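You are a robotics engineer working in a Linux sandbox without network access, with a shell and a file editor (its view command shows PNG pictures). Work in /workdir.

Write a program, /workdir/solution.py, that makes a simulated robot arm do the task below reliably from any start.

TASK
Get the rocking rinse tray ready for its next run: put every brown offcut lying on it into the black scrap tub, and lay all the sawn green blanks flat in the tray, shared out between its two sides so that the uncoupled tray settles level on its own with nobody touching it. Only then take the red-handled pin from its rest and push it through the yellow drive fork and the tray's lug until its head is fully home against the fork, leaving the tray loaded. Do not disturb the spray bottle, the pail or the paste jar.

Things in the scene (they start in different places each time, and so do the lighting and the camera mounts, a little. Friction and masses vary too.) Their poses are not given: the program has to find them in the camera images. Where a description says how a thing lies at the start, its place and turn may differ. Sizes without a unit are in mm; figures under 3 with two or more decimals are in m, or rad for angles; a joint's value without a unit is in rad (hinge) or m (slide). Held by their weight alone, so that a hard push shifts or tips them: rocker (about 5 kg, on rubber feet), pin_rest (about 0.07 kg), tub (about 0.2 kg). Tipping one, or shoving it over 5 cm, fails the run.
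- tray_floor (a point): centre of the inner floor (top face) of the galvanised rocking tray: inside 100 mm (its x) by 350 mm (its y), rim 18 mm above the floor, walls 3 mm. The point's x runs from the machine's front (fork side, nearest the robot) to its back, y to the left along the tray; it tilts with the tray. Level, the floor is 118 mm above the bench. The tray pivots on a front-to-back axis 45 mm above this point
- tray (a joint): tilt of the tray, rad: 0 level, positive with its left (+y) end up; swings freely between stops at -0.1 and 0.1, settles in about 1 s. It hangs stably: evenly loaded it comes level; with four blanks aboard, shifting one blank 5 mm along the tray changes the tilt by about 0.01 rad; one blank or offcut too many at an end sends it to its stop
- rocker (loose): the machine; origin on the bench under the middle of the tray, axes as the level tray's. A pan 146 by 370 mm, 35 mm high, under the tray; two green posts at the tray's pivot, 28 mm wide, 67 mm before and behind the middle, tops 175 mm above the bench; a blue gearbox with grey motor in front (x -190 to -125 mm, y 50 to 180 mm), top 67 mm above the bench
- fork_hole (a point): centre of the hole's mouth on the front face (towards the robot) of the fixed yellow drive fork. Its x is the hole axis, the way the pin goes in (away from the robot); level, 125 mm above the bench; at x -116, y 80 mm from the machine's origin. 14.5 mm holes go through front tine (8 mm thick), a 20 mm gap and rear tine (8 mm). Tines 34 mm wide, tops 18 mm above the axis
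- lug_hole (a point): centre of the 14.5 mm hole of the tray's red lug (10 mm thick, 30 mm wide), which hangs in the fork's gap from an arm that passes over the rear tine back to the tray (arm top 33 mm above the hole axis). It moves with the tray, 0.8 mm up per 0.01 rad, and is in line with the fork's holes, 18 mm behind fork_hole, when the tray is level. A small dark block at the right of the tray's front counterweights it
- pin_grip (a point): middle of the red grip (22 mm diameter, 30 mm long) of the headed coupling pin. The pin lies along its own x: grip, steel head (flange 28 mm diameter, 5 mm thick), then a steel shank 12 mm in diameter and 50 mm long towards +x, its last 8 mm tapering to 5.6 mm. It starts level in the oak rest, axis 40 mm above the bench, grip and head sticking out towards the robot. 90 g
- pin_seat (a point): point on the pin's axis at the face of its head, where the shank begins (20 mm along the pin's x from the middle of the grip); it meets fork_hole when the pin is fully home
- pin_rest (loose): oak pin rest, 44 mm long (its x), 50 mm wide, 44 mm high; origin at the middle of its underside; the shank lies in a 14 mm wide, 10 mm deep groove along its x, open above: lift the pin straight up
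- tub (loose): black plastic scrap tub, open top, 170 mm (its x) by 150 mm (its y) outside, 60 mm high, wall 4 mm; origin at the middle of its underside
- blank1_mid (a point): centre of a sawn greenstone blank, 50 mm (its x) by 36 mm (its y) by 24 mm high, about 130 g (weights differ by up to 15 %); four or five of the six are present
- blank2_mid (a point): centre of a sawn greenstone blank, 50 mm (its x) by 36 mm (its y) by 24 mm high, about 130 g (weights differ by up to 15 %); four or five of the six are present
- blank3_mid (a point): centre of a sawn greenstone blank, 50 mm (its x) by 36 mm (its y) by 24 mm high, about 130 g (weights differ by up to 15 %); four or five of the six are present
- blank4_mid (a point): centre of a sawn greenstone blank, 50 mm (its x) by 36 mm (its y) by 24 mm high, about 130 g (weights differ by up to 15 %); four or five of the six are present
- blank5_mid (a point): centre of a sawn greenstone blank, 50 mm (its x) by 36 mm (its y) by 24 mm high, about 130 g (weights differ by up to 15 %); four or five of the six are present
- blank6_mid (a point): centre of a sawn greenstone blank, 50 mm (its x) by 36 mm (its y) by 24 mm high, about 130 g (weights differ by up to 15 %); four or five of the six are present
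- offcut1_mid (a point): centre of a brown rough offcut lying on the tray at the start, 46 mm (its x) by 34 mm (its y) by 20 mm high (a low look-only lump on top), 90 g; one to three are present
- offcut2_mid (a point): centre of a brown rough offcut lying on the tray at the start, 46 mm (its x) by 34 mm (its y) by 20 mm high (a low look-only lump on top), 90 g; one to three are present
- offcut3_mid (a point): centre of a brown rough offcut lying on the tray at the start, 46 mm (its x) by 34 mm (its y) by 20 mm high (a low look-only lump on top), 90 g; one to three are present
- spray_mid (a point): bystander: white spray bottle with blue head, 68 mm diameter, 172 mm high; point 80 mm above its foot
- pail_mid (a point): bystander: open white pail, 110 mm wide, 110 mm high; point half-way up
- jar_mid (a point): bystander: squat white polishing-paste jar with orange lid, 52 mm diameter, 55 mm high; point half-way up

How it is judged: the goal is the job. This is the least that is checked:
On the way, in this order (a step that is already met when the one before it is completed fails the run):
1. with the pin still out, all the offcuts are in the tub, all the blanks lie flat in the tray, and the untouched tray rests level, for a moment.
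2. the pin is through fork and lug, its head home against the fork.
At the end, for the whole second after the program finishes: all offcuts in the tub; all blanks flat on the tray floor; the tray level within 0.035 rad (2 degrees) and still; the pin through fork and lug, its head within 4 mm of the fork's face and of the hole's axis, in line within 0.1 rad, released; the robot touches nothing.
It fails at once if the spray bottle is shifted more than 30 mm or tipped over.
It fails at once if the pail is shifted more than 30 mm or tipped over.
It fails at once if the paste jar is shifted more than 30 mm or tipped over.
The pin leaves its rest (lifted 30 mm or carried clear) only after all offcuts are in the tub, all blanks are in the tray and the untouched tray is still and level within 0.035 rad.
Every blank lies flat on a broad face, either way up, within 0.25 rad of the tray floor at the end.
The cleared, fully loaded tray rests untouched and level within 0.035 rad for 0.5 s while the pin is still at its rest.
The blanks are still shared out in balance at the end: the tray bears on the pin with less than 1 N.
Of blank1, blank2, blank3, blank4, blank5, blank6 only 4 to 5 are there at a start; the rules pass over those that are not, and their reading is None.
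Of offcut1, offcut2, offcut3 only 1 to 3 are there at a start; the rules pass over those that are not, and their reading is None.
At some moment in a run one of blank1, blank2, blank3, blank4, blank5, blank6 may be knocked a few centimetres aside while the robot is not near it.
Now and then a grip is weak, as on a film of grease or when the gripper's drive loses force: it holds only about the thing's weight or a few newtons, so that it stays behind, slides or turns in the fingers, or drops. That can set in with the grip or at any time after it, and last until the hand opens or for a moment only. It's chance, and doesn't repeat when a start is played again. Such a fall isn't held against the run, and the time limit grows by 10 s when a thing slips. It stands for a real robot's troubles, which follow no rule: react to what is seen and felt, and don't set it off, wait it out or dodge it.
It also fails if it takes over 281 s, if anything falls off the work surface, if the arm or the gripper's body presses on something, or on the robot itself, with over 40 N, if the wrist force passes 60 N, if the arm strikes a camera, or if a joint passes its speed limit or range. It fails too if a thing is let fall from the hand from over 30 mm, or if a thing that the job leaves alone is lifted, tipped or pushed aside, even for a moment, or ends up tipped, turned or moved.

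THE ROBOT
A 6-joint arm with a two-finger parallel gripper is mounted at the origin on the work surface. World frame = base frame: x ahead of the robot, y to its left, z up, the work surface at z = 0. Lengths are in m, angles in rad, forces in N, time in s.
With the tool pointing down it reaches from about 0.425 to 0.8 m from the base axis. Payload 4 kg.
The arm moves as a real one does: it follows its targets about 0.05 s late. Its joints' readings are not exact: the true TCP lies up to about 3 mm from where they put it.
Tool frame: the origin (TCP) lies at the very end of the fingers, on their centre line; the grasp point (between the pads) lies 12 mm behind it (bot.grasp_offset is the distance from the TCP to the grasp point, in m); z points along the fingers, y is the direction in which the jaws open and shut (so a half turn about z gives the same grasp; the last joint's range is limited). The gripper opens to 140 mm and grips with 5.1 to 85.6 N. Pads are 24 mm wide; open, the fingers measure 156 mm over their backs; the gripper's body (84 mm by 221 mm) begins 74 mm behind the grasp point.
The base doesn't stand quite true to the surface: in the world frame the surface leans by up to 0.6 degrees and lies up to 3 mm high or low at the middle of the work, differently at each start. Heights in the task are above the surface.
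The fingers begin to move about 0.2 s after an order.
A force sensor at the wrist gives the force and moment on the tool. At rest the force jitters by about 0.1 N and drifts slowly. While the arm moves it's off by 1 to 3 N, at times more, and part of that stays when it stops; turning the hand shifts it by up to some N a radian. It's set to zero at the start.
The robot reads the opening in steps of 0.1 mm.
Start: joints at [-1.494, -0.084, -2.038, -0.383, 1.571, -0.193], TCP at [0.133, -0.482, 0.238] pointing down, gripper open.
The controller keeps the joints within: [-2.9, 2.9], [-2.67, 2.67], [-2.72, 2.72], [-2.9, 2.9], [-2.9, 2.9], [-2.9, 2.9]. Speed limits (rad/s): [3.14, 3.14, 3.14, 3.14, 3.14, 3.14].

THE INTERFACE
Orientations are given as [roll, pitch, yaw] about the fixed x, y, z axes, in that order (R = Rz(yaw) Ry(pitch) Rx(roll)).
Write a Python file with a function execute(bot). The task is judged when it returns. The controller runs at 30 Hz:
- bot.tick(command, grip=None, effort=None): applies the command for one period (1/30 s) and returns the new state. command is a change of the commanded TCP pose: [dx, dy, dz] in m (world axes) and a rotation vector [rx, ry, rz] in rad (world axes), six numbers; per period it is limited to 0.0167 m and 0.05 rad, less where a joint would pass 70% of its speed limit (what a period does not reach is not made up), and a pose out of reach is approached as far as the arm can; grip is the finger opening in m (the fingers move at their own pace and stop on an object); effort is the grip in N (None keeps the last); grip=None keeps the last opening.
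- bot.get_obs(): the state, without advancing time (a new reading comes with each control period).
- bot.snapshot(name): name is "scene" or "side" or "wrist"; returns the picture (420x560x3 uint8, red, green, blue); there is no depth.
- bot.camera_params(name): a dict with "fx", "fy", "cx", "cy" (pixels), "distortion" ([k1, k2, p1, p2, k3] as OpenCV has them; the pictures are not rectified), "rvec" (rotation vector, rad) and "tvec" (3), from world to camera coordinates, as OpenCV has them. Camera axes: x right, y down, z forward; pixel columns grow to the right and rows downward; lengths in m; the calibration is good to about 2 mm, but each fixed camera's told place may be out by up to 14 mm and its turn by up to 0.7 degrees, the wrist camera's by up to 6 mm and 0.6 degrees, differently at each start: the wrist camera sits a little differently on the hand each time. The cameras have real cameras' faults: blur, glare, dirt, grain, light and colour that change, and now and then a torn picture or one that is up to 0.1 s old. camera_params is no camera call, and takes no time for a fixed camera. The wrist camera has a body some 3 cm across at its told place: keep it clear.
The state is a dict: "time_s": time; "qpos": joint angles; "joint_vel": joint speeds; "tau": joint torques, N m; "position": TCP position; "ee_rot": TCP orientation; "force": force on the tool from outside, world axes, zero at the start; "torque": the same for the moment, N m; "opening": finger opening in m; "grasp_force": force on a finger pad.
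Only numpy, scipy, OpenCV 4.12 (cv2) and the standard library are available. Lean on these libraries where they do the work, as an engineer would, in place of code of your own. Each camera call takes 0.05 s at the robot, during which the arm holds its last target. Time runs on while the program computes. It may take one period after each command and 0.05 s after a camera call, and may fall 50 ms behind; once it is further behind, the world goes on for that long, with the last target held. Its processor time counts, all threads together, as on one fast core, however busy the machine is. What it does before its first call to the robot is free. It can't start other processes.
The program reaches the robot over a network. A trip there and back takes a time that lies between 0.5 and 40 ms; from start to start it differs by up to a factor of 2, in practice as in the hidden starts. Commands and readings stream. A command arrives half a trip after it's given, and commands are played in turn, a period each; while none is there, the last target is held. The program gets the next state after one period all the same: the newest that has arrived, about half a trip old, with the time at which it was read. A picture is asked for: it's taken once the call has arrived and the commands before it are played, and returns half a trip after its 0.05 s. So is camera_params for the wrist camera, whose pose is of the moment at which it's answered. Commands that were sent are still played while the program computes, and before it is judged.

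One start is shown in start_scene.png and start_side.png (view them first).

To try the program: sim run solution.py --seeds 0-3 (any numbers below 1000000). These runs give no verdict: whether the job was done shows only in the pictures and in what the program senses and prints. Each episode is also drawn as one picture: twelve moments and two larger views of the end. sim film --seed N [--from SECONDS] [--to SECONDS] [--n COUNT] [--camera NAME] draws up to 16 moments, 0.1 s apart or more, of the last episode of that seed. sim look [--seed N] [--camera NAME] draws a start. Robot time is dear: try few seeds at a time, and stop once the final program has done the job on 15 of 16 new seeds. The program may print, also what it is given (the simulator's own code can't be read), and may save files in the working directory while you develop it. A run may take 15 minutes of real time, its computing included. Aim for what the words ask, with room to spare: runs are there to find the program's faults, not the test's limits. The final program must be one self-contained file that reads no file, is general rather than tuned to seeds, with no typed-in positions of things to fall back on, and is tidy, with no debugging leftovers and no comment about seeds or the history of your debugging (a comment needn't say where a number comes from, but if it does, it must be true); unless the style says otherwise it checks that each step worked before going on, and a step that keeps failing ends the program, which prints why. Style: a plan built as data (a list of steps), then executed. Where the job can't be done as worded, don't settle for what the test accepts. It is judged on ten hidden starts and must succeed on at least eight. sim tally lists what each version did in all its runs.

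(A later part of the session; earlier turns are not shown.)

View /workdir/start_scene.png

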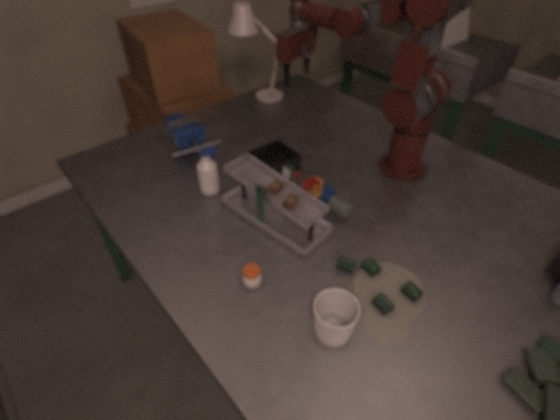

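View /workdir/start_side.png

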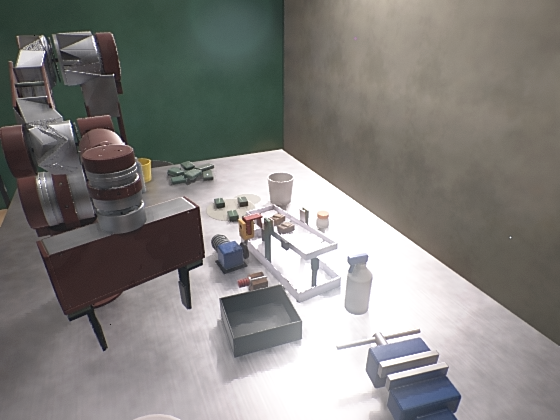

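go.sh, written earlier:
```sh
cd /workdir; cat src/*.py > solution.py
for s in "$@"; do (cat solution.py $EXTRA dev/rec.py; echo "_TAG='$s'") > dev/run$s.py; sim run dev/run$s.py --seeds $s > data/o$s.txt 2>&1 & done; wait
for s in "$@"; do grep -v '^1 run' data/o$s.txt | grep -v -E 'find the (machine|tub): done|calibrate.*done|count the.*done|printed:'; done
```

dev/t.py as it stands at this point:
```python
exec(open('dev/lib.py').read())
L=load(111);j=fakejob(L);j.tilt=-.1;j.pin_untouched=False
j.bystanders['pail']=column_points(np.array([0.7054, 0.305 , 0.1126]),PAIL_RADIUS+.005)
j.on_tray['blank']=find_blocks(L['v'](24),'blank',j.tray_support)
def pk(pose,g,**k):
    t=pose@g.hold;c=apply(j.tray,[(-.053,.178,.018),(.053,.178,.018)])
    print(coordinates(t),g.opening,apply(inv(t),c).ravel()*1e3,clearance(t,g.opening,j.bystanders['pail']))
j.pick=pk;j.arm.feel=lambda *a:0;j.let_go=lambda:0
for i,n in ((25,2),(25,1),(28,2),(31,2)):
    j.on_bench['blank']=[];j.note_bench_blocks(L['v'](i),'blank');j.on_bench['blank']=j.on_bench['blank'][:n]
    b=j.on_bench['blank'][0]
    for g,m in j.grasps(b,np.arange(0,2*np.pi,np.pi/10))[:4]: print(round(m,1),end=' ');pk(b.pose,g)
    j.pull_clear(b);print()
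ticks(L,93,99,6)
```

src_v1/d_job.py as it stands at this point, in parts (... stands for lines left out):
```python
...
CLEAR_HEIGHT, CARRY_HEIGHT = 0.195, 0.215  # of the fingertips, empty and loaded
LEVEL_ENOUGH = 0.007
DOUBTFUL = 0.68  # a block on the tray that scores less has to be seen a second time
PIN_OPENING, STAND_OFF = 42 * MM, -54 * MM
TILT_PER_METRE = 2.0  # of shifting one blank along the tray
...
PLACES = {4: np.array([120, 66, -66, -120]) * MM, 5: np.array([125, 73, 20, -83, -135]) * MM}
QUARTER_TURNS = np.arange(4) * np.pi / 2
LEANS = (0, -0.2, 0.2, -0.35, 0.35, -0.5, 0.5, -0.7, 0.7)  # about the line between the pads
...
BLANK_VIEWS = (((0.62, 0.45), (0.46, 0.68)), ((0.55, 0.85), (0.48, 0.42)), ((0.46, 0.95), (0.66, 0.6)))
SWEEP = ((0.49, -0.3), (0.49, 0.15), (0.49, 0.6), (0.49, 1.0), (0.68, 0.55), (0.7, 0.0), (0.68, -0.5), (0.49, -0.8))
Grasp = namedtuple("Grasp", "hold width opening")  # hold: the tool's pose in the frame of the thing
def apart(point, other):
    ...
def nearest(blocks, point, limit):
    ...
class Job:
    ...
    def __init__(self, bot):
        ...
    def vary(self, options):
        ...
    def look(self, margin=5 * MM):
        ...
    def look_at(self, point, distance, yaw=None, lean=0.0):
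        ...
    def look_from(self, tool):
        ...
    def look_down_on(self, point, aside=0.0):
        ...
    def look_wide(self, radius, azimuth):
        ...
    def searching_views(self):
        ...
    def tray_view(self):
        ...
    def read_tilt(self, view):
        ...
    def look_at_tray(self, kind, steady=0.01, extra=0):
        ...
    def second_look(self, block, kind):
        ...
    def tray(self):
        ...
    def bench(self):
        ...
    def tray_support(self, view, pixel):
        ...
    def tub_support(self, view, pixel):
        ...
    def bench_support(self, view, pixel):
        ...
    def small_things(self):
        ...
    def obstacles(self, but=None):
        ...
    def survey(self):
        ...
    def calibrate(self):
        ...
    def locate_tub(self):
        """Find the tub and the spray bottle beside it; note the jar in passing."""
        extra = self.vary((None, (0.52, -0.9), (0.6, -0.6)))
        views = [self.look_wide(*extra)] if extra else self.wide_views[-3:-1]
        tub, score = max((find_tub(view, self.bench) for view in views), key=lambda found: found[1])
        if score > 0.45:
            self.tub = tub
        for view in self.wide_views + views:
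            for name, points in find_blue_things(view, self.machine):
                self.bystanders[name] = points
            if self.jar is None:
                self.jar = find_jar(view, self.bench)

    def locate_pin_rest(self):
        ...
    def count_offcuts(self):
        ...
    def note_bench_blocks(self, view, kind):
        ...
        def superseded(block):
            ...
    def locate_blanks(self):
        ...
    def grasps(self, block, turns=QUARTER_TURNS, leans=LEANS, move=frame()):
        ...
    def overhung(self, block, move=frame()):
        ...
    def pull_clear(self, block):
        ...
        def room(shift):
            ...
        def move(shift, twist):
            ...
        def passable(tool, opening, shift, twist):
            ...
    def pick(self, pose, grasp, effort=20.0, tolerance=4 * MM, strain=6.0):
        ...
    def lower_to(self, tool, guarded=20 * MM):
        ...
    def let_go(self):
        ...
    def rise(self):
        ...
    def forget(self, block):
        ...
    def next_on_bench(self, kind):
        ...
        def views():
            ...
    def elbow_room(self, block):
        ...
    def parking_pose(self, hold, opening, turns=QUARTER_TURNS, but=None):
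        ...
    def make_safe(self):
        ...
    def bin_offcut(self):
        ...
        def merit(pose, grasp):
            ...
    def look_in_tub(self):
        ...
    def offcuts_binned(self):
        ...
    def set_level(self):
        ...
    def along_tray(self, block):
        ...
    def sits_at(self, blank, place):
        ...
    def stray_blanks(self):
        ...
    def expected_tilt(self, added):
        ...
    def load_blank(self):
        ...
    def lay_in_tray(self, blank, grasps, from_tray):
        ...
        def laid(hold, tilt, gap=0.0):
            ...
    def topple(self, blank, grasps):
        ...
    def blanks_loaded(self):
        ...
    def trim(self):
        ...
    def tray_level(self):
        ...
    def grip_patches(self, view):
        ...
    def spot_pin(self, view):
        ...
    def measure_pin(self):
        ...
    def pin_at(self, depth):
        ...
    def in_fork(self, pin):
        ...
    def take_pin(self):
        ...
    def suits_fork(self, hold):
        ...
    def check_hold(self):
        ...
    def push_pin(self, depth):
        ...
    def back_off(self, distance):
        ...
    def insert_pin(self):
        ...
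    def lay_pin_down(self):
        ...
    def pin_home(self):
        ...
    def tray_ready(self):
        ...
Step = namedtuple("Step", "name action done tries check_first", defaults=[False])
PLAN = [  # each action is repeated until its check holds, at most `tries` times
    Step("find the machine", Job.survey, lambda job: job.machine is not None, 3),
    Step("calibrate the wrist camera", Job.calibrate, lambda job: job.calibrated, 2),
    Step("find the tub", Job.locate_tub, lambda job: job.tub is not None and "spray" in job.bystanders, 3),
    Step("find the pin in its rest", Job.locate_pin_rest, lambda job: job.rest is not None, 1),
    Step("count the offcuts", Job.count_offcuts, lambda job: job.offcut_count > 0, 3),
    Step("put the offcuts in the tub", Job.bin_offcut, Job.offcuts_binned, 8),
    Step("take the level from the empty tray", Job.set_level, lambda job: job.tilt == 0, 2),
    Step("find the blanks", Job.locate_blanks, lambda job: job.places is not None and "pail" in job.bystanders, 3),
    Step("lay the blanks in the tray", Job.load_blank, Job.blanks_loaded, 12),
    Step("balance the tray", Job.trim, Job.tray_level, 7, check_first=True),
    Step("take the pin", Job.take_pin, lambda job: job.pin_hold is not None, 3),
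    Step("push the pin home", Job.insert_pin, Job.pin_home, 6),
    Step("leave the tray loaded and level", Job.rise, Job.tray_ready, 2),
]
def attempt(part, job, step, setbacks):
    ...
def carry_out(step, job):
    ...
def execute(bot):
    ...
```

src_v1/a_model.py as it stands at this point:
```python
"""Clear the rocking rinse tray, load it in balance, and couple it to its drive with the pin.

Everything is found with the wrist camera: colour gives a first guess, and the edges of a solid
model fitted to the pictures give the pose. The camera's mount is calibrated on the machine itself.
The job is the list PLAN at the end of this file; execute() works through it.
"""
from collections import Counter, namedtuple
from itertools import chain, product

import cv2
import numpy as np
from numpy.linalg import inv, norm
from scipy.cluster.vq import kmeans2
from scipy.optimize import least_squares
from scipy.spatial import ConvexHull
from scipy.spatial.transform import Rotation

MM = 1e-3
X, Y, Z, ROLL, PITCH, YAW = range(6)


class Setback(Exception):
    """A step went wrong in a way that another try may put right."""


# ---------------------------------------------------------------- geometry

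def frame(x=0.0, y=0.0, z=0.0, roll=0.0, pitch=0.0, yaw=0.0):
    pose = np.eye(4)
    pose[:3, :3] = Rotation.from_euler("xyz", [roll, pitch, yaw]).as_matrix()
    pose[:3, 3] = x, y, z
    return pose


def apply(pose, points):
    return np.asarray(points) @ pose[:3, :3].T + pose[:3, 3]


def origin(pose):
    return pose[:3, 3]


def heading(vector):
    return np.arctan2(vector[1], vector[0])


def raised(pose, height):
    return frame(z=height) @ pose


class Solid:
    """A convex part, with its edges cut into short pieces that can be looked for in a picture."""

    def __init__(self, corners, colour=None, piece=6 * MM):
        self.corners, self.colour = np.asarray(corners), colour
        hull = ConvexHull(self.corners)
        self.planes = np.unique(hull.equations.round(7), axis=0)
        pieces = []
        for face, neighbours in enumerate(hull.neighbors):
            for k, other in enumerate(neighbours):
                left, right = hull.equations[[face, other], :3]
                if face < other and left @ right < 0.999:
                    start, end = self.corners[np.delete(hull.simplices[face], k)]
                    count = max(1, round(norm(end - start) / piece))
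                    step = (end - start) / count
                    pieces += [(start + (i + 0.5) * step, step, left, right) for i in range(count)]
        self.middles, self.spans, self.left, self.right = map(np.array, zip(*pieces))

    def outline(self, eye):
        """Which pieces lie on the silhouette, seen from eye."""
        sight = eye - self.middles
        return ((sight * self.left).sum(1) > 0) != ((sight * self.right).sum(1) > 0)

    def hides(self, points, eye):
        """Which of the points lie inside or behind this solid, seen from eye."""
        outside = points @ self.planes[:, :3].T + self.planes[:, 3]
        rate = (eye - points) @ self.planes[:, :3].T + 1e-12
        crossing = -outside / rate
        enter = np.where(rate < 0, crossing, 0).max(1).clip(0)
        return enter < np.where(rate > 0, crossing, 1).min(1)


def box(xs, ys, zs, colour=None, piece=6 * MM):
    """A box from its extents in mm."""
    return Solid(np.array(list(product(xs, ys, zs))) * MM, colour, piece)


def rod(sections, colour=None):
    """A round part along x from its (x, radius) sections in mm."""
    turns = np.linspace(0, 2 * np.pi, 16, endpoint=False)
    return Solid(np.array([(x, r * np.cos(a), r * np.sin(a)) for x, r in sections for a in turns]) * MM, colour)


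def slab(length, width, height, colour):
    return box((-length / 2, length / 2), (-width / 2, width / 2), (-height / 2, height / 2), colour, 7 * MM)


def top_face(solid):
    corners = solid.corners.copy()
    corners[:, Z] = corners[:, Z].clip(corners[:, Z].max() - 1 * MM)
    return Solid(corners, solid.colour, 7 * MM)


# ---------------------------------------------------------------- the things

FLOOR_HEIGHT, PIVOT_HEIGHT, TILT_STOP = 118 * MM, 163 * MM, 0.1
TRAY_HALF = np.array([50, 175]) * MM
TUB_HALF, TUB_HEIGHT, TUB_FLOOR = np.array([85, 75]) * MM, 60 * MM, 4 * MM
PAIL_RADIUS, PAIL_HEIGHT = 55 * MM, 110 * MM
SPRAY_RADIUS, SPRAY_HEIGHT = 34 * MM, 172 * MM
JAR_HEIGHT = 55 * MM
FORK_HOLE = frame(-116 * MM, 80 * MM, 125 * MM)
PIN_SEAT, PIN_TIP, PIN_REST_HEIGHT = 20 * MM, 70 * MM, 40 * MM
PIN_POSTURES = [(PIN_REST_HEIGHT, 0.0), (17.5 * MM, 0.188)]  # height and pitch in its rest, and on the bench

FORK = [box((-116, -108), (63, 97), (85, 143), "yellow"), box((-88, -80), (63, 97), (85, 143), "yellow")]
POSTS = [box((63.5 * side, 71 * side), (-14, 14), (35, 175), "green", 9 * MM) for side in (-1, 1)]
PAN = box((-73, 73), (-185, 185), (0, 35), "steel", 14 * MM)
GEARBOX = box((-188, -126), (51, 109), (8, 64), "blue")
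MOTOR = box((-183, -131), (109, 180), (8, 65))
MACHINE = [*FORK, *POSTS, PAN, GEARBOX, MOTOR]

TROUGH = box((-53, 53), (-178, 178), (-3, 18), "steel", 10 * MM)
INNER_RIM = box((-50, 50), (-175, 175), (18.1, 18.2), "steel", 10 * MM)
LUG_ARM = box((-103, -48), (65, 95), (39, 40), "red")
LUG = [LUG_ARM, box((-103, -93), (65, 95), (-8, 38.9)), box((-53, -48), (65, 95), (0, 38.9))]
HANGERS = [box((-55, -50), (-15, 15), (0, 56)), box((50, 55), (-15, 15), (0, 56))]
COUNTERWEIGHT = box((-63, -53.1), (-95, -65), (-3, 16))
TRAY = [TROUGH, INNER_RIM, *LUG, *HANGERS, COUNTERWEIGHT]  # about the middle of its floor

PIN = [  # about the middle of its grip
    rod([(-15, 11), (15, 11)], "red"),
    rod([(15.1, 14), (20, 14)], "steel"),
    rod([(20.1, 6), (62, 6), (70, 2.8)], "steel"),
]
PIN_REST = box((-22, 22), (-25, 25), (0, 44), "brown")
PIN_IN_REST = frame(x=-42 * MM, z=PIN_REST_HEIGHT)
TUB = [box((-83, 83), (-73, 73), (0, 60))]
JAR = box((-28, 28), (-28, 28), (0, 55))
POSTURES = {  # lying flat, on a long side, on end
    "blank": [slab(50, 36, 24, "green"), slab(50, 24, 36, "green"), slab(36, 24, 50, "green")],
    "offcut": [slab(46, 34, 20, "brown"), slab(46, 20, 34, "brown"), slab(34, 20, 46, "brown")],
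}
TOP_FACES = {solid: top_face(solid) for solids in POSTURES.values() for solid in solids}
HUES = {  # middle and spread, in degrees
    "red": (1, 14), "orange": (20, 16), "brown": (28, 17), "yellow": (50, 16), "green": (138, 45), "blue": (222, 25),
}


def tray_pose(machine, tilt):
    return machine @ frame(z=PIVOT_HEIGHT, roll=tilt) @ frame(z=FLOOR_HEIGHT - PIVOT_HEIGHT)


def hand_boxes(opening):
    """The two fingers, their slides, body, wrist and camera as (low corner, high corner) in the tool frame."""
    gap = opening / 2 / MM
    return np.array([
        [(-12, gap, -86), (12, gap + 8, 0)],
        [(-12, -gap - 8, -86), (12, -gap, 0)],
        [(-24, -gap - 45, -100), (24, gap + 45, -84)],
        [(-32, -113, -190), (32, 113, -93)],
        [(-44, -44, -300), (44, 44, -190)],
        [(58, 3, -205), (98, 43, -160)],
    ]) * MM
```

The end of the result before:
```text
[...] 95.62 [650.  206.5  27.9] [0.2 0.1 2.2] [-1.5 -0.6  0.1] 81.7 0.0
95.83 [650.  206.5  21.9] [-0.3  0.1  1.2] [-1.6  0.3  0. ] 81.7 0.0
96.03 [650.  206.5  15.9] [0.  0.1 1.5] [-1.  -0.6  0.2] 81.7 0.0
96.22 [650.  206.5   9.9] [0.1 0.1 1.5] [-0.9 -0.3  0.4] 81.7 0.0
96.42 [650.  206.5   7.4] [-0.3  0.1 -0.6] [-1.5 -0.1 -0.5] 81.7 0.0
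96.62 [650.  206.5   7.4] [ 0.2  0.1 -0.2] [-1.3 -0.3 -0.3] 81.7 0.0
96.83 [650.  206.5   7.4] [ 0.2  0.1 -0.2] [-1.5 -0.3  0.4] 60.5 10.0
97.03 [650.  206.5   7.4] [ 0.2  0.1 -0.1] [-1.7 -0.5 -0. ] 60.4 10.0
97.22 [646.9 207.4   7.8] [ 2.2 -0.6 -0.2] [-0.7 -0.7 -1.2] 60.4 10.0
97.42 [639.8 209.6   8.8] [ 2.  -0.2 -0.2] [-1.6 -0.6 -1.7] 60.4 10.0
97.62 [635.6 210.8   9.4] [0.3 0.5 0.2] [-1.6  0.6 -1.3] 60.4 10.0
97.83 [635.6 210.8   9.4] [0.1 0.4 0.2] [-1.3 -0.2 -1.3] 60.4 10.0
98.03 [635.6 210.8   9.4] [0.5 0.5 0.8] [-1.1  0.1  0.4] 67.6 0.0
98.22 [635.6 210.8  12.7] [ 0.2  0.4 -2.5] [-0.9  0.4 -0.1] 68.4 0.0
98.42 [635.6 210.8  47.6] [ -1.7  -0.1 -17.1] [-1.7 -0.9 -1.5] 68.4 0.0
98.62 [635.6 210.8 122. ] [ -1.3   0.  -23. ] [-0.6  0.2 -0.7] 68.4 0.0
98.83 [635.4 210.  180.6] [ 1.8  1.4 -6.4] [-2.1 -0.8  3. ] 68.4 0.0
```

```bash
cd /workdir && cat > dev/t.py <<'E'
exec(open('dev/lib.py').read())
for s in (0,1,2,3,4,5,6,7,8,10,11,111,117):
    L=load(s);T=L['T'];v=L['v'](6)
    col=v.brightness[300:370,260:300].mean(1);r=300+np.abs(np.diff(col)).argmax()+.5
    print(s,[apply(inv(v.tool),v.on_plane((280,r),v.tool@frame(z=z)))[0].round(4) for z in (-.086,-.093,-.1)])
L=load(111);ticks(L,106,110,15)
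E
python3 dev/t.py; ls dev; cp $(sim film --seed 204 --from 0 --to 13 --n 12 --camera side | sed 's/picture: //') dev/b.png; python3 -c "
import cv2
a=cv2.imread('start_side.png');b=cv2.imread('start_scene.png');print(a.shape);cv2.imwrite('dev/a.png',cv2.resize(a,None,fx=3,fy=3,interpolation=2))"
```

View /workdir/dev/a.png

```text
0 [np.float64(0.011), np.float64(0.0162), np.float64(0.0215)]
1 [np.float64(0.0117), np.float64(0.0168), np.float64(0.0219)]
2 [np.float64(0.0107), np.float64(0.0159), np.float64(0.021)]
3 [np.float64(0.0122), np.float64(0.0172), np.float64(0.0221)]
4 [np.float64(0.0128), np.float64(0.0173), np.float64(0.0217)]
5 [np.float64(0.0136), np.float64(0.018), np.float64(0.0223)]
6 [np.float64(0.011), np.float64(0.0161), np.float64(0.0212)]
7 [np.float64(0.0122), np.float64(0.0171), np.float64(0.0219)]
8 [np.float64(0.0122), np.float64(0.0173), np.float64(0.0224)]
10 [np.float64(0.0119), np.float64(0.0169), np.float64(0.0219)]
11 [np.float64(0.0111), np.float64(0.0163), np.float64(0.0214)]
111 [np.float64(0.0114), np.float64(0.0165), np.float64(0.0217)]
117 [np.float64(0.0135), np.float64(0.0178), np.float64(0.0222)]
106.02 [636.  210.2  37.8] [-2.  -0.4  0.9] [-2.   0.5 -2. ] 81.7 0.0
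106.52 [636.  210.2  34.4] [0.9 0.  1. ] [-1.5  0.1  0.1] 81.7 0.0
107.02 [636.  210.2  34. ] [0.4 0.2 0.9] [-1.7 -0.1  0.1] 81.7 0.0
107.52 [636.  210.2  20.4] [-0.3  0.1  1.1] [-1.1 -0.5  0.6] 81.7 0.0
108.02 [636.  210.2   7.5] [-0.1  0.1  0.1] [-1.2 -0.7  0.2] 81.7 0.0
108.52 [636.  210.2   7.4] [ 0.2  0.2 -0.1] [-1.3 -0.3 -0.2] 60.5 10.0
109.02 [642.1 204.9   8.5] [-0.9  2.1  0.8] [-1.2 -0.3 -1.8] 60.5 10.0
109.52 [647.3 200.4   9.4] [ 0.4 -0.3  0.2] [-1.5 -0.2 -0.8] 60.5 10.0
a.png
b.png
c1.png
c2.png
c3.png
cal.py
drag.py
e.py
ed.py
ends.py
fin.sh
go.sh
inject.py
lib.py
mc.py
mont.py
o2
p.py
p0.py
p1.py
probe.py
rec.py
run.py
run10.py
run105.py
run11.py
run111.py
run115.py
run117.py
run12.py
run13.py
run14.py
run15.py
run16.py
run17.py
run18.py
run19.py
run2.py
run200.py
run3.py
run4.py
run5.py
run6.py
run7.py
run8.py
run9.py
short.py
st.py
t.py
t1.py
t2.py
t3.py
t4.py
t5.py
t6.py
t7.py
tag
tl.py
(420, 560, 3)
```

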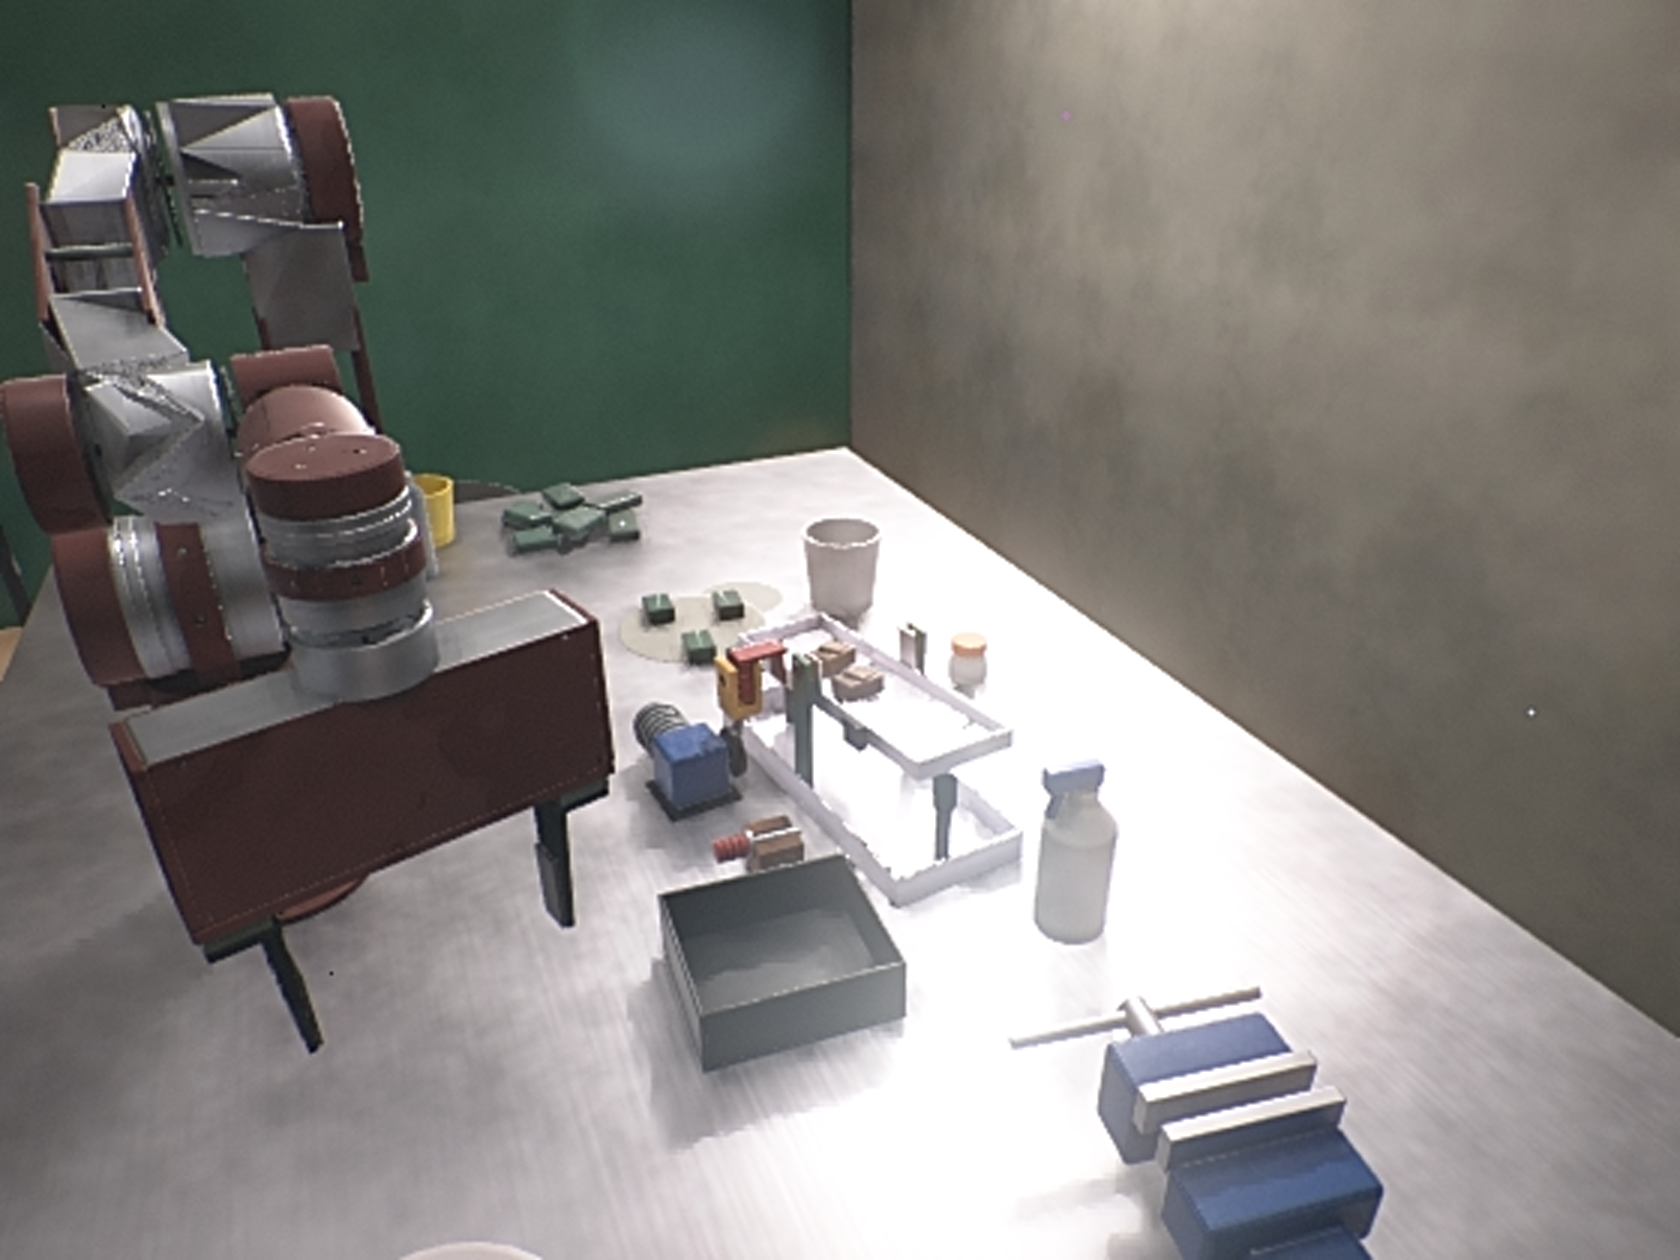

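```bash
cd /workdir && cat > dev/body.py <<'E'
def _probe(j):
    j.arm.open(.002)
    for side in (1,-1):
        for d in (22,31,37,41,46):
            def at(z): return j.machine@frame(.067+.075,side*(15+d)*MM,.175-z*MM,yaw=-np.pi/2)@DOWN
            j.arm.travel(at(76),CLEAR_HEIGHT if d==22 else .1)
            hit=j.arm.feel(at(118),.025,4.0)
            print('tool x',side*d,'hit',hit,'at depth',round(175-(inv(j.machine)@j.arm.pose)[2,3]*1e3,1))
            j.arm.glide(at(76))
    j.rise();j.pin_gap=0
PLAN=PLAN[:2]+[Step('probe',_probe,lambda j:True,1)]
E
EXTRA=dev/body.py bash dev/go.sh 115; cat dev/mc.py
```

```text
seed 115: ran (58.52 s, 0.46 s of it while the program computed)
  peaks (forces smoothed over 0.04 s; joint_speed as a share of its limit): {'wrist_N': 4.94, 'joint_speed': 0.49}
    tool x 22 hit True at depth 101.0
    tool x 31 hit False at depth 118.5
    tool x 37 hit False at depth 118.5
    tool x 41 hit False at depth 118.5
    tool x 46 hit False at depth 118.5
    tool x -22 hit True at depth 102.6
    tool x -31 hit False at depth 118.5
    tool x -37 hit False at depth 118.5
    tool x -41 hit False at depth 118.5
    tool x -46 hit False at depth 118.5
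     57.2 s  probe: done
    Ready: 0 offcut(s) in the tub, 0 blanks in the tray, tilt -0.005 rad, pin 0.0 mm from home.
seed 115 drawn, picture: /workdir/pics/film_69_115.png
exec(open('/workdir/dev/lib.py').read())
P={0:(0.763,0.25),1:(.7506,.3097),4:(0.6807, 0.3277),5:(.72,.297),6:(0.6926, 0.2419)}
rng=np.random.default_rng(0)
for s,p in P.items():
    L=load(s);j=fakejob(L);j.bystanders['pail']=column_points(np.array([*p, 0.1142]),.06);j.tilt=-.1;ms=[]
    if s in(4,6):
        b=Block(frame(.584,.28,.016,yaw=.56) if s==4 else frame(.62,.243,.016,yaw=2.05),POSTURES['blank'][0],1)
        try:g,m=j.grasps(b)[0];print(m,g.opening,p6(g.hold@DOWN))
        except Setback: print('none')
    ob=j.obstacles();ob=ob[ob[:,2]<.07]
    while len(ms)<120:
        q=rng.uniform((.35,.18),(.65,.5))
        if norm(q-p)<.072 or norm(q)<.45 or norm(outline_points(MACHINE,j.machine)[:,:2]-q,axis=1).min()<.04 or apply(inv(j.machine),[*q,0])[1]<.2: continue
        b=Block(frame(*q,.016,yaw=rng.uniform(0,3.14)),POSTURES['blank'][0],1)
        try: ms.append(j.grasps(b)[0][1])
        except Setback: ms.append(-99)
    ms=np.array(ms);print(s,(ms==-99).mean(),(ms<0).mean())
```

```bash
cd /workdir && cat > dev/e.py <<'E'
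exec(open('dev/ed.py').read())
with F('d_job.py') as f:
    f.between("        extra = self.vary((None","        for view in self.wide_views + views:",'''        extra = self.vary((None, (0.44, -0.8), (0.6, -0.6)))
        views = [self.look_wide(*extra)] if extra else self.wide_views[-3:-1]
        for tub, score in sorted((find_tub(view, self.bench) for view in views), key=lambda found: -found[1]):
            if self.tub is None and norm(origin(tub)[:2]) < 0.78:
                if score < 0.65:  # it may have been only partly in view
                    tub, score = find_tub(self.look_at(origin(tub), 0.52), self.bench)
                self.tub = tub if score > 0.52 else None
''')
E
python3 dev/e.py; cat > dev/short.py <<'E'
_pk0=Job.pick
def _pick(j,pose,g,**k):
    _L['marks'].append(f"{j.arm.state['time_s']:.1f} pick {list(coordinates(pose@g.hold).round(4).tolist())} {g.opening} tilt {j.tilt}")
    return _pk0(j,pose,g,**k)
Job.pick=_pick
E
cp dev/short.py dev/s2.py; echo 'PLAN=PLAN[:9]' >> dev/s2.py; (EXTRA=dev/s2.py bash dev/go.sh 111 & sleep 3;  EXTRA=dev/short.py bash dev/go.sh 200; wait); grep find_tub data/r200.txt;  grep -v measure_tilt data/r111.txt | tail -16
```

```text
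seed 111: ran (147.41 s, 7.38 s of it while the program computed)
  peaks (forces smoothed over 0.04 s; joint_speed as a share of its limit): {'wrist_N': 12.78, 'joint_speed': 0.62}
     13.6 s  find the pin in its rest: done
     45.0 s  put the offcuts in the tub: done
     45.0 s  take the level from the empty tray: done
     48.3 s  find the blanks: done
    109.4 s  lay the blanks in the tray: the fingers met something on the way down
    145.8 s  lay the blanks in the tray: done
    Traceback (most recent call last):
      File "/workdir/dev/run111.py", line 1687, in execute
        try:_ex(bot)
            ~~~^^^^^
      File "/workdir/dev/run111.py", line 1644, in execute
        f"tilt {job.tilt:+.3f} rad, pin {job.pin_gap / MM:.1f} mm from home.")
                                         ~~~~~~~~~~~~^~~~
    TypeError: unsupported operand type(s) for /: 'NoneType' and 'float'
seed 111 drawn, picture: /workdir/pics/film_70_111.png
seed 200: ran (153.17 s, 4.99 s of it while the program computed)
  peaks (forces smoothed over 0.04 s; joint_speed as a share of its limit): {'wrist_N': 12.66, 'joint_speed': 0.7}
     15.8 s  find the pin in its rest: done
     46.5 s  put the offcuts in the tub: done
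     46.5 s  take the level from the empty tray: done
     49.6 s  find the blanks: done
    119.8 s  lay the blanks in the tray: done
    129.2 s  balance the tray: done
    137.2 s  take the pin: done
    150.0 s  push the pin home: done
    151.6 s  leave the tray loaded and level: done
    Ready: 2 offcut(s) in the tub, 5 blanks in the tray, tilt -0.003 rad, pin 1.0 mm from home.
seed 200 drawn, picture: /workdir/pics/film_71_200.png
  13.1 v5 find_tub (array([ 0.3209, -0.2735, -0.0001,  0.    ,  0.    ,  2.9671]), 0.42)
  13.1 v5 find_tub (array([ 0.59  , -0.6148,  0.0002,  0.    ,  0.    ,  1.3963]), 0.41)
  15.8 v6 find_tub (array([ 0.3243, -0.2769, -0.0001,  0.    ,  0.    ,  3.0543]), 0.75)
  78.2 v22 find_blocks 573,272 y327 h24 s0.90 | 649,206 y258 h24 s0.93 | 554,185 y241 h24 s0.89
78.2 pick [0.5733, 0.2718, 0.0072, -0.0033, 0.0017, 0.6749] 0.07 tilt -0.1
  90.0 v24 find_blocks 678,-21 y19 h24 s0.92 | 674,83 y124 h24 s0.86 | 676,32 y73 h24 s0.93
  91.9 v25 find_blocks 555,184 y240 h24 s0.91 | 650,206 y258 h24 s0.84
91.9 pick [0.5548, 0.1841, 0.0075, -0.0029, -0.0022, -0.4579] 0.05600000000000001 tilt -0.1
 102.9 v27 find_blocks 678,-21 y19 h24 s0.92 | 674,83 y124 h24 s0.86 | 676,32 y73 h24 s0.93 | 680,-123 y-83 h24 s0.91
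 104.8 v28 find_blocks 649,206 y258 h24 s0.87
104.8 pick [0.6495, 0.208, 0.0091, -0.001, -0.1965, 1.4864] 0.0816111188012764 tilt -0.09993055056431668
 114.2 v30 find_blocks 678,-22 y19 h24 s0.94 | 674,83 y123 h24 s0.87 | 676,32 y73 h24 s0.94 | 681,-123 y-84 h24 s0.90
 116.1 v31 find_blocks 650,206 y258 h24 s0.83
116.1 pick [0.6499, 0.2062, 0.0075, -0.002, 0.0031, 1.1842] 0.07867743761225579 tilt -0.1
 128.4 v33 find_blocks 678,-22 y19 h24 s0.94 | 674,83 y123 h24 s0.85 | 681,-123 y-83 h24 s0.91
 130.0 v34 find_blocks 678,-21 y19 h24 s0.91 | 674,83 y124 h24 s0.92 | 676,33 y74 h24 s0.89
 131.4 v35 find_blocks 662,198 y249 h24 s0.83
131.4 pick [0.6617, 0.1977, 0.0075, 0.001, -0.0035, -1.6547] 0.07 tilt -0.1
 145.8 v37 find_blocks 678,-17 y19 h24 s0.92 | 674,87 y124 h24 s0.94 | 683,-172 y-136 h24 s0.94 | 676,37 y73 h24 s0.90 | 681,-120 y-83 h24 s0.96
```

```bash
cd /workdir && cat > dev/t.py <<'E'
exec(open('dev/lib.py').read())
L=load(111);T=L['T']
for r in T[(T[:,0]>107.8)&(T[:,0]<109.7)][::2]: print(round(r[0],2),(r[4:7]*1e3).round(1),r[7:10].round(1),r[18:21].round(2))
print(T[norm(T[:,7:10],axis=1)>7][:,[0,4,5,6,7,8,9]])
j=fakejob(L);j.tilt=-.1
t=frame(0.6495, 0.208, 0.0091, -0.001, -0.1965, 1.4864)@DOWN
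print(apply(inv(t)@j.machine,PAN.corners)*1e3)
E
python3 dev/t.py
```

```text
107.82 [652.4 207.9 167.3] [-1.6  0.7  0.8] [-0.17 -0.01 -0.01]
107.89 [652.2 208.  146.1] [-1.4  0.4  2. ] [-0.17  0.   -0.02]
107.96 [651.5 207.7 120.2] [-1.9  1.1  0.9] [-0.21 -0.01 -0.01]
108.02 [650.1 207.5  93.1] [-0.5 -1.5 -1.5] [-0.24 -0.01 -0.01]
108.09 [648.6 207.4  69. ] [-0.2  0.8 -1.9] [-0.25  0.01 -0.  ]
108.16 [647.7 207.2  51. ] [-0.8  2.  -3. ] [-0.26  0.01 -0.01]
108.22 [647.5 207.2  40.1] [-3.   0.5  0.6] [-0.24  0.04  0.  ]
108.29 [648.9 209.8  37.5] [-3.4  4.2  3.8] [0.2  0.06 0.01]
108.36 [649.9 210.2  37.2] [-2.7  6.7  3.8] [ 0.6   0.16 -0.  ]
108.42 [650.4 209.9  37.5] [-2.5  5.1  4.1] [0.47 0.12 0.  ]
108.49 [650.5 209.9  37.6] [-2.2  4.7  4.1] [0.38 0.1  0.01]
108.56 [650.5 209.9  37.6] [-2.3  5.2  4. ] [0.42 0.11 0.01]
108.62 [650.5 209.8  37.6] [-2.1  5.   3.9] [0.4  0.09 0.01]
108.69 [650.5 209.8  37.6] [-2.3  5.1  3.9] [0.43 0.11 0.01]
108.76 [650.5 209.8  37.6] [-2.3  5.1  3.8] [0.41 0.1  0.01]
108.82 [650.5 209.8  37.6] [-2.1  5.1  4.1] [0.42 0.1  0.01]
108.89 [650.5 209.8  37.6] [-2.3  5.1  3.9] [0.42 0.11 0.01]
108.96 [650.5 209.8  37.6] [-2.1  5.   3.7] [0.41 0.09 0.  ]
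109.02 [650.5 209.8  37.6] [-2.1  5.   3.9] [0.41 0.1  0.  ]
109.09 [650.5 209.8  37.6] [-2.3  5.1  3.8] [0.42 0.11 0.01]
109.16 [650.5 209.8  37.6] [-2.4  5.   4. ] [0.42 0.1  0.01]
109.22 [650.5 209.8  37.6] [-2.6  4.8  3.3] [0.42 0.14 0.  ]
109.29 [650.9 209.8  37.6] [-3.3  4.8  5.3] [ 0.35  0.25 -0.02]
109.36 [651.8 210.   37.3] [-3.1  6.3  8.8] [ 0.44  0.18 -0.01]
109.42 [652.5 210.7  36.6] [-2.6  7.8 12. ] [0.63 0.12 0.  ]
109.49 [652.  210.5  36.9] [-3.1  4.7  2.8] [0.31 0.19 0.04]
109.56 [653.2 209.4  38.3] [-1.1  3.2  4. ] [ 0.29 -0.03  0.01]
109.62 [653.  209.4  38.1] [-1.2  3.   4. ] [ 0.13 -0.09  0.03]
109.69 [652.7 209.6  37.9] [-0.8  4.1  4.2] [ 0.27 -0.1   0.04]
[[108.2583   0.6482   0.209    0.0382  -3.7329   5.5511   5.2793]
 [108.325    0.6495   0.2103   0.0371  -3.5678   6.778    5.7822]
 [108.3583   0.6499   0.2102   0.0372  -2.7469   6.6895   3.82  ]
 [108.425    0.6504   0.2099   0.0375  -2.5055   5.1372   4.0619]
 [108.4583   0.6505   0.2099   0.0376  -2.7247   5.1789   4.0502]
 [109.2583   0.6506   0.2098   0.0376  -3.4822   4.6781   4.0299]
 [109.2917   0.6509   0.2098   0.0376  -3.2882   4.8032   5.3309]
 [109.325    0.6513   0.2099   0.0375  -3.269    5.4088   7.089 ]
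 [109.3583   0.6518   0.21     0.0373  -3.0542   6.3066   8.7534]
 [109.3917   0.6521   0.2104   0.0369  -2.8058   6.9594   9.9964]
 [109.425    0.6525   0.2107   0.0366  -2.6263   7.7774  11.9919]
 [109.4583   0.6524   0.2109   0.0364   1.3217   8.0124   5.6108]
 [109.8583   0.6525   0.2096   0.0378  -0.0735   4.5519   5.669 ]
 [109.8917   0.6525   0.2096   0.0378  -0.1574   4.6987   5.5982]
 [109.925    0.6525   0.2096   0.0378  -0.2243   4.8066   5.7931]
 [109.9583   0.6525   0.2096   0.0378  -0.1852   4.73     5.7297]
 [109.9917   0.6525   0.2096   0.0378   0.0128   4.9034   5.7509]
 [110.025    0.6525   0.2096   0.0378  -0.2263   4.8098   5.5742]
 [110.0583   0.6525   0.2096   0.0377  -0.1128   4.8062   5.7548]
 [110.0917   0.6525   0.2096   0.0378  -0.0847   4.9056   5.7237]
 [110.125    0.6525   0.2096   0.0378  -0.2758   4.9026   5.6196]
 [110.1583   0.6525   0.2096   0.0378  -0.238    4.7302   5.6935]
 [110.1917   0.6525   0.2096   0.0378  -0.1131   4.8061   5.7558]
 [110.225    0.6525   0.2096   0.0378  -0.2473   4.9132   5.7145]
 [110.2583   0.6524   0.2096   0.0377  -0.1159   4.6395   5.8226]
 [110.2917   0.6525   0.2096   0.0378  -0.0859   4.7944   5.9617]
 [110.325    0.6524   0.2096   0.0377  -0.0388   4.7697   6.1662]
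 [110.3583   0.652    0.2097   0.0377   0.808    4.9936   5.3722]
 [125.1833   0.6593   0.1973   0.0136  -2.2235   5.7491  -3.6394]
 [125.2167   0.6589   0.1975   0.0174  -2.9761   8.2069  -1.8482]]
[[-427.1679    0.8181  -80.3379]
 [-420.2132    0.8165 -114.6399]
 [ -67.4158  -45.6356   -7.3964]
 [ -60.4611  -45.6373  -41.6985]
 [-409.2017  145.6629  -76.7021]
 [-402.247   145.6613 -111.0041]
 [ -49.4496   99.2091   -3.7606]
 [ -42.4949   99.2075  -38.0627]]
```

```bash
cd /workdir && cat > dev/body.py <<'E'
def _probe(j):
    out=[]
    for yaw in (-0.7,0.3,1.3,-2.6):
        j.arm.travel(frame(.35,-.5,.3,yaw=yaw)@DOWN,.25)
        out.append((j.arm.pose,np.median([j.bot.snapshot('side') for _ in range(3)],0).astype('uint8')))
    _pk.dump((out,j.bot.camera_params('side')),open('data/body.pkl','wb'));j.pin_gap=0
PLAN=[Step('probe',_probe,lambda j:True,1)]
E
EXTRA=dev/body.py bash dev/go.sh 109; cat > dev/t.py <<'E'
exec(open('dev/lib.py').read())
out,c=pickle.load(open('data/body.pkl','rb'));K=np.array([[c['fx'],0,c['cx']],[0,c['fy'],c['cy']],[0,0,1]]);ims=[]
P=lambda p:cv2.projectPoints(np.array(p,float),np.array(c['rvec']),np.array(c['tvec']),K,np.array(c['distortion']))[0][:,0]
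for t,im in out:
    o=P([apply(t,(0,0,-.12))])[0]-80;s=5
    z=cv2.warpAffine((255*(im/255)**.6).astype('uint8')[...,::-1],np.array([[s,0,-s*o[0]],[0,s,-s*o[1]]]),(800,800),flags=2)
    for so,col in ((box((-26,26),(-110,110),(-185,-101)),(0,255,0)),(box((-60,-26),(-25,25),(-150,-88)),(255,255,0))):
        for m,d in zip(so.middles,so.spans):
            a,b=((P(apply(t,[m-d*.2,m+d*.2]))-o)*s).astype(int);cv2.line(z,tuple(a.tolist()),tuple(b.tolist()),col,1)
    ims.append(z)
cv2.imwrite('dev/a.png',np.vstack([np.hstack(ims[:2]),np.hstack(ims[2:])]))
E
python3 dev/t.py
```

View /workdir/dev/a.png

```text
seed 109: ran (10.82 s)
  peaks (forces smoothed over 0.04 s; joint_speed as a share of its limit): {'wrist_N': 1.99, 'joint_speed': 0.43}
      9.3 s  probe: done
    Ready: 0 offcut(s) in the tub, 0 blanks in the tray, tilt +0.000 rad, pin 0.0 mm from home.
seed 109 drawn, picture: /workdir/pics/film_72_109.png
```

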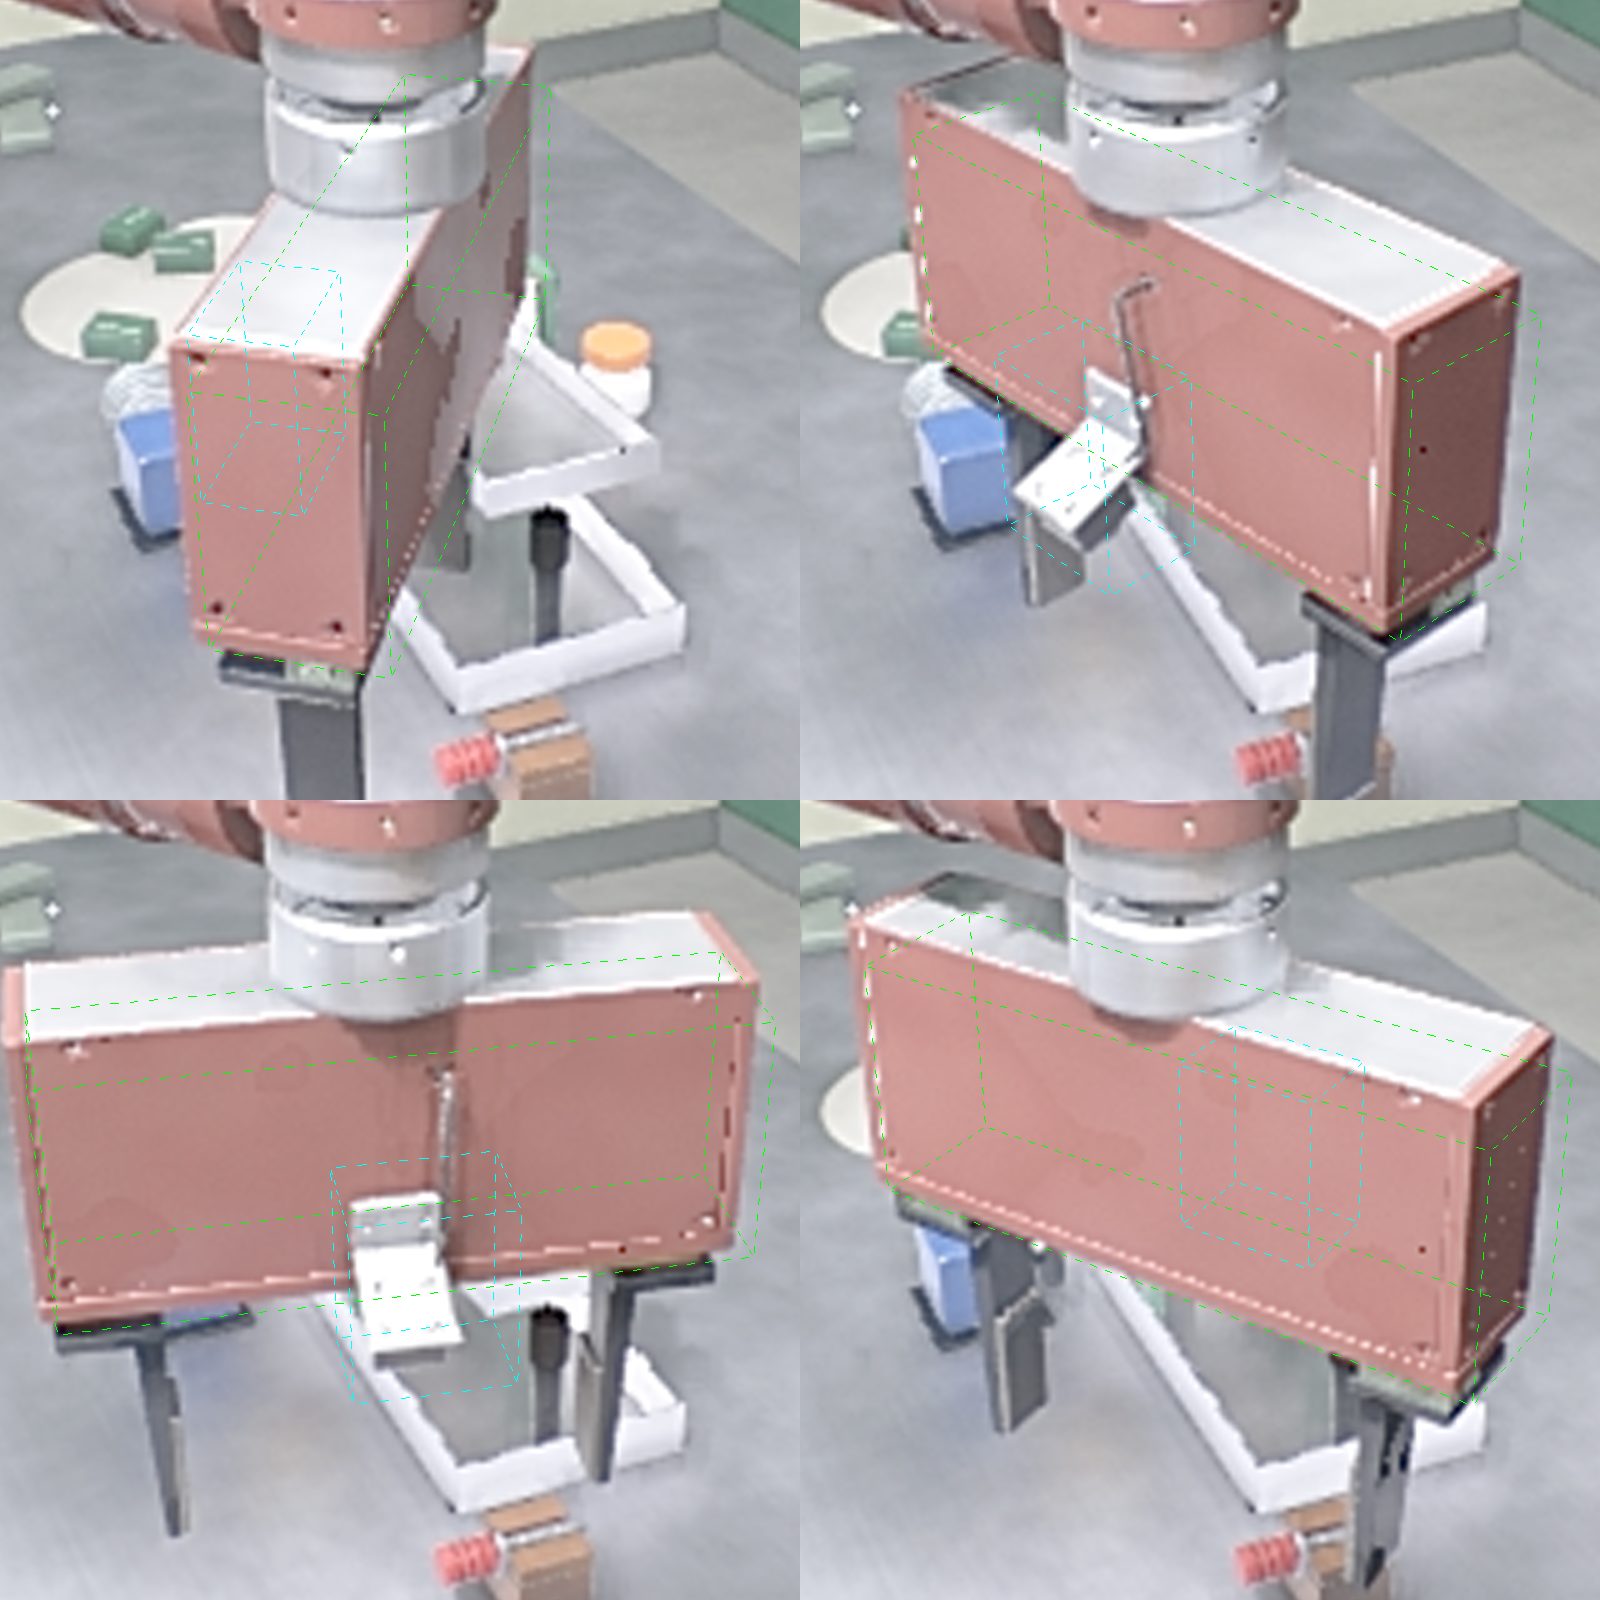

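```bash
cd /workdir && cat > dev/e.py <<'E'
exec(open('dev/ed.py').read())
with F('a_model.py') as f:
    f.r('"""The two fingers, their slides, body, wrist and camera as (low corner, high corner) in the tool frame."""','"""Two fingers, their slides, body, rear bracket, wrist and camera as (low, high) corners in the tool frame."""')
    f.r('''        [(-32, -113, -190), (32, 113, -93)],
''','''        [(-30, -113, -200), (30, 113, -96)],
        [(-62, -19, -165), (-26, 19, -84)],
''')
E
python3 dev/e.py; cat > dev/t.py <<'E'
exec(open('dev/lib.py').read())
L=load(111);j=fakejob(L);j.tilt=-.1;j.pin_untouched=False
v=L['v'](33);ims=[draw(v,[],1)];lab=np.zeros((420,560,3),'uint8');rng=np.random.default_rng(1)
for p in block_patches(v,'green',()): lab[p]=rng.integers(80,255,3);print(p.sum(),np.argwhere(p).mean(0))
cv2.imwrite('dev/a.png',np.hstack(ims+[cv2.cvtColor((v.tint('green')*700).clip(0,255).astype('uint8'),8),lab]))
j.bystanders['pail']=column_points(np.array([0.7054, 0.305 , 0.1126]),PAIL_RADIUS+.005)
j.on_tray['blank']=find_blocks(L['v'](27),'blank',j.tray_support)
j.pick=lambda *a,**k:0;j.arm.feel=j.arm.open=j.arm.travel=j.arm.stroke=lambda *a:0;j.let_go=lambda:0
j.note_bench_blocks(L['v'](28),'blank');b=j.on_bench['blank'][0]
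j.pull_clear(b);print(p6(b.pose),j.lies_free(b))
p=np.array([.7054,.305]);res=Counter();rng=np.random.default_rng(0)
while sum(res.values())<120:
    q=rng.uniform((.5,.18),(.66,.4))
    if norm(q-p)<.09 or norm(outline_points(MACHINE,j.machine)[:,:2]-q,axis=1).min()<.045 or apply(inv(j.machine),[*q,0])[1]<.2: continue
    b=Block(frame(*q,.015,yaw=rng.uniform(0,3.14)),POSTURES['blank'][0],1);j.on_bench['blank']=[b];n=0
    try:
        while not j.grasps(b) and n<4: j.pull_clear(b);n+=1
    except Setback: n='none'
    res[n]+=1
print(res)
E
python3 dev/t.py
```

View /workdir/dev/a.png

```text
2350 [110.5085 261.0804]
651 [ 14.1352 278.5607]
937 [138.715   78.8218]
2370 [114.4376 147.1017]
434 [188.7811 280.4332]
2462 [109.8777 381.4643]
[0.5924 0.2247 0.0149 0.0023 0.0029 2.4287] True
Counter({0: 115, 1: 5})
```

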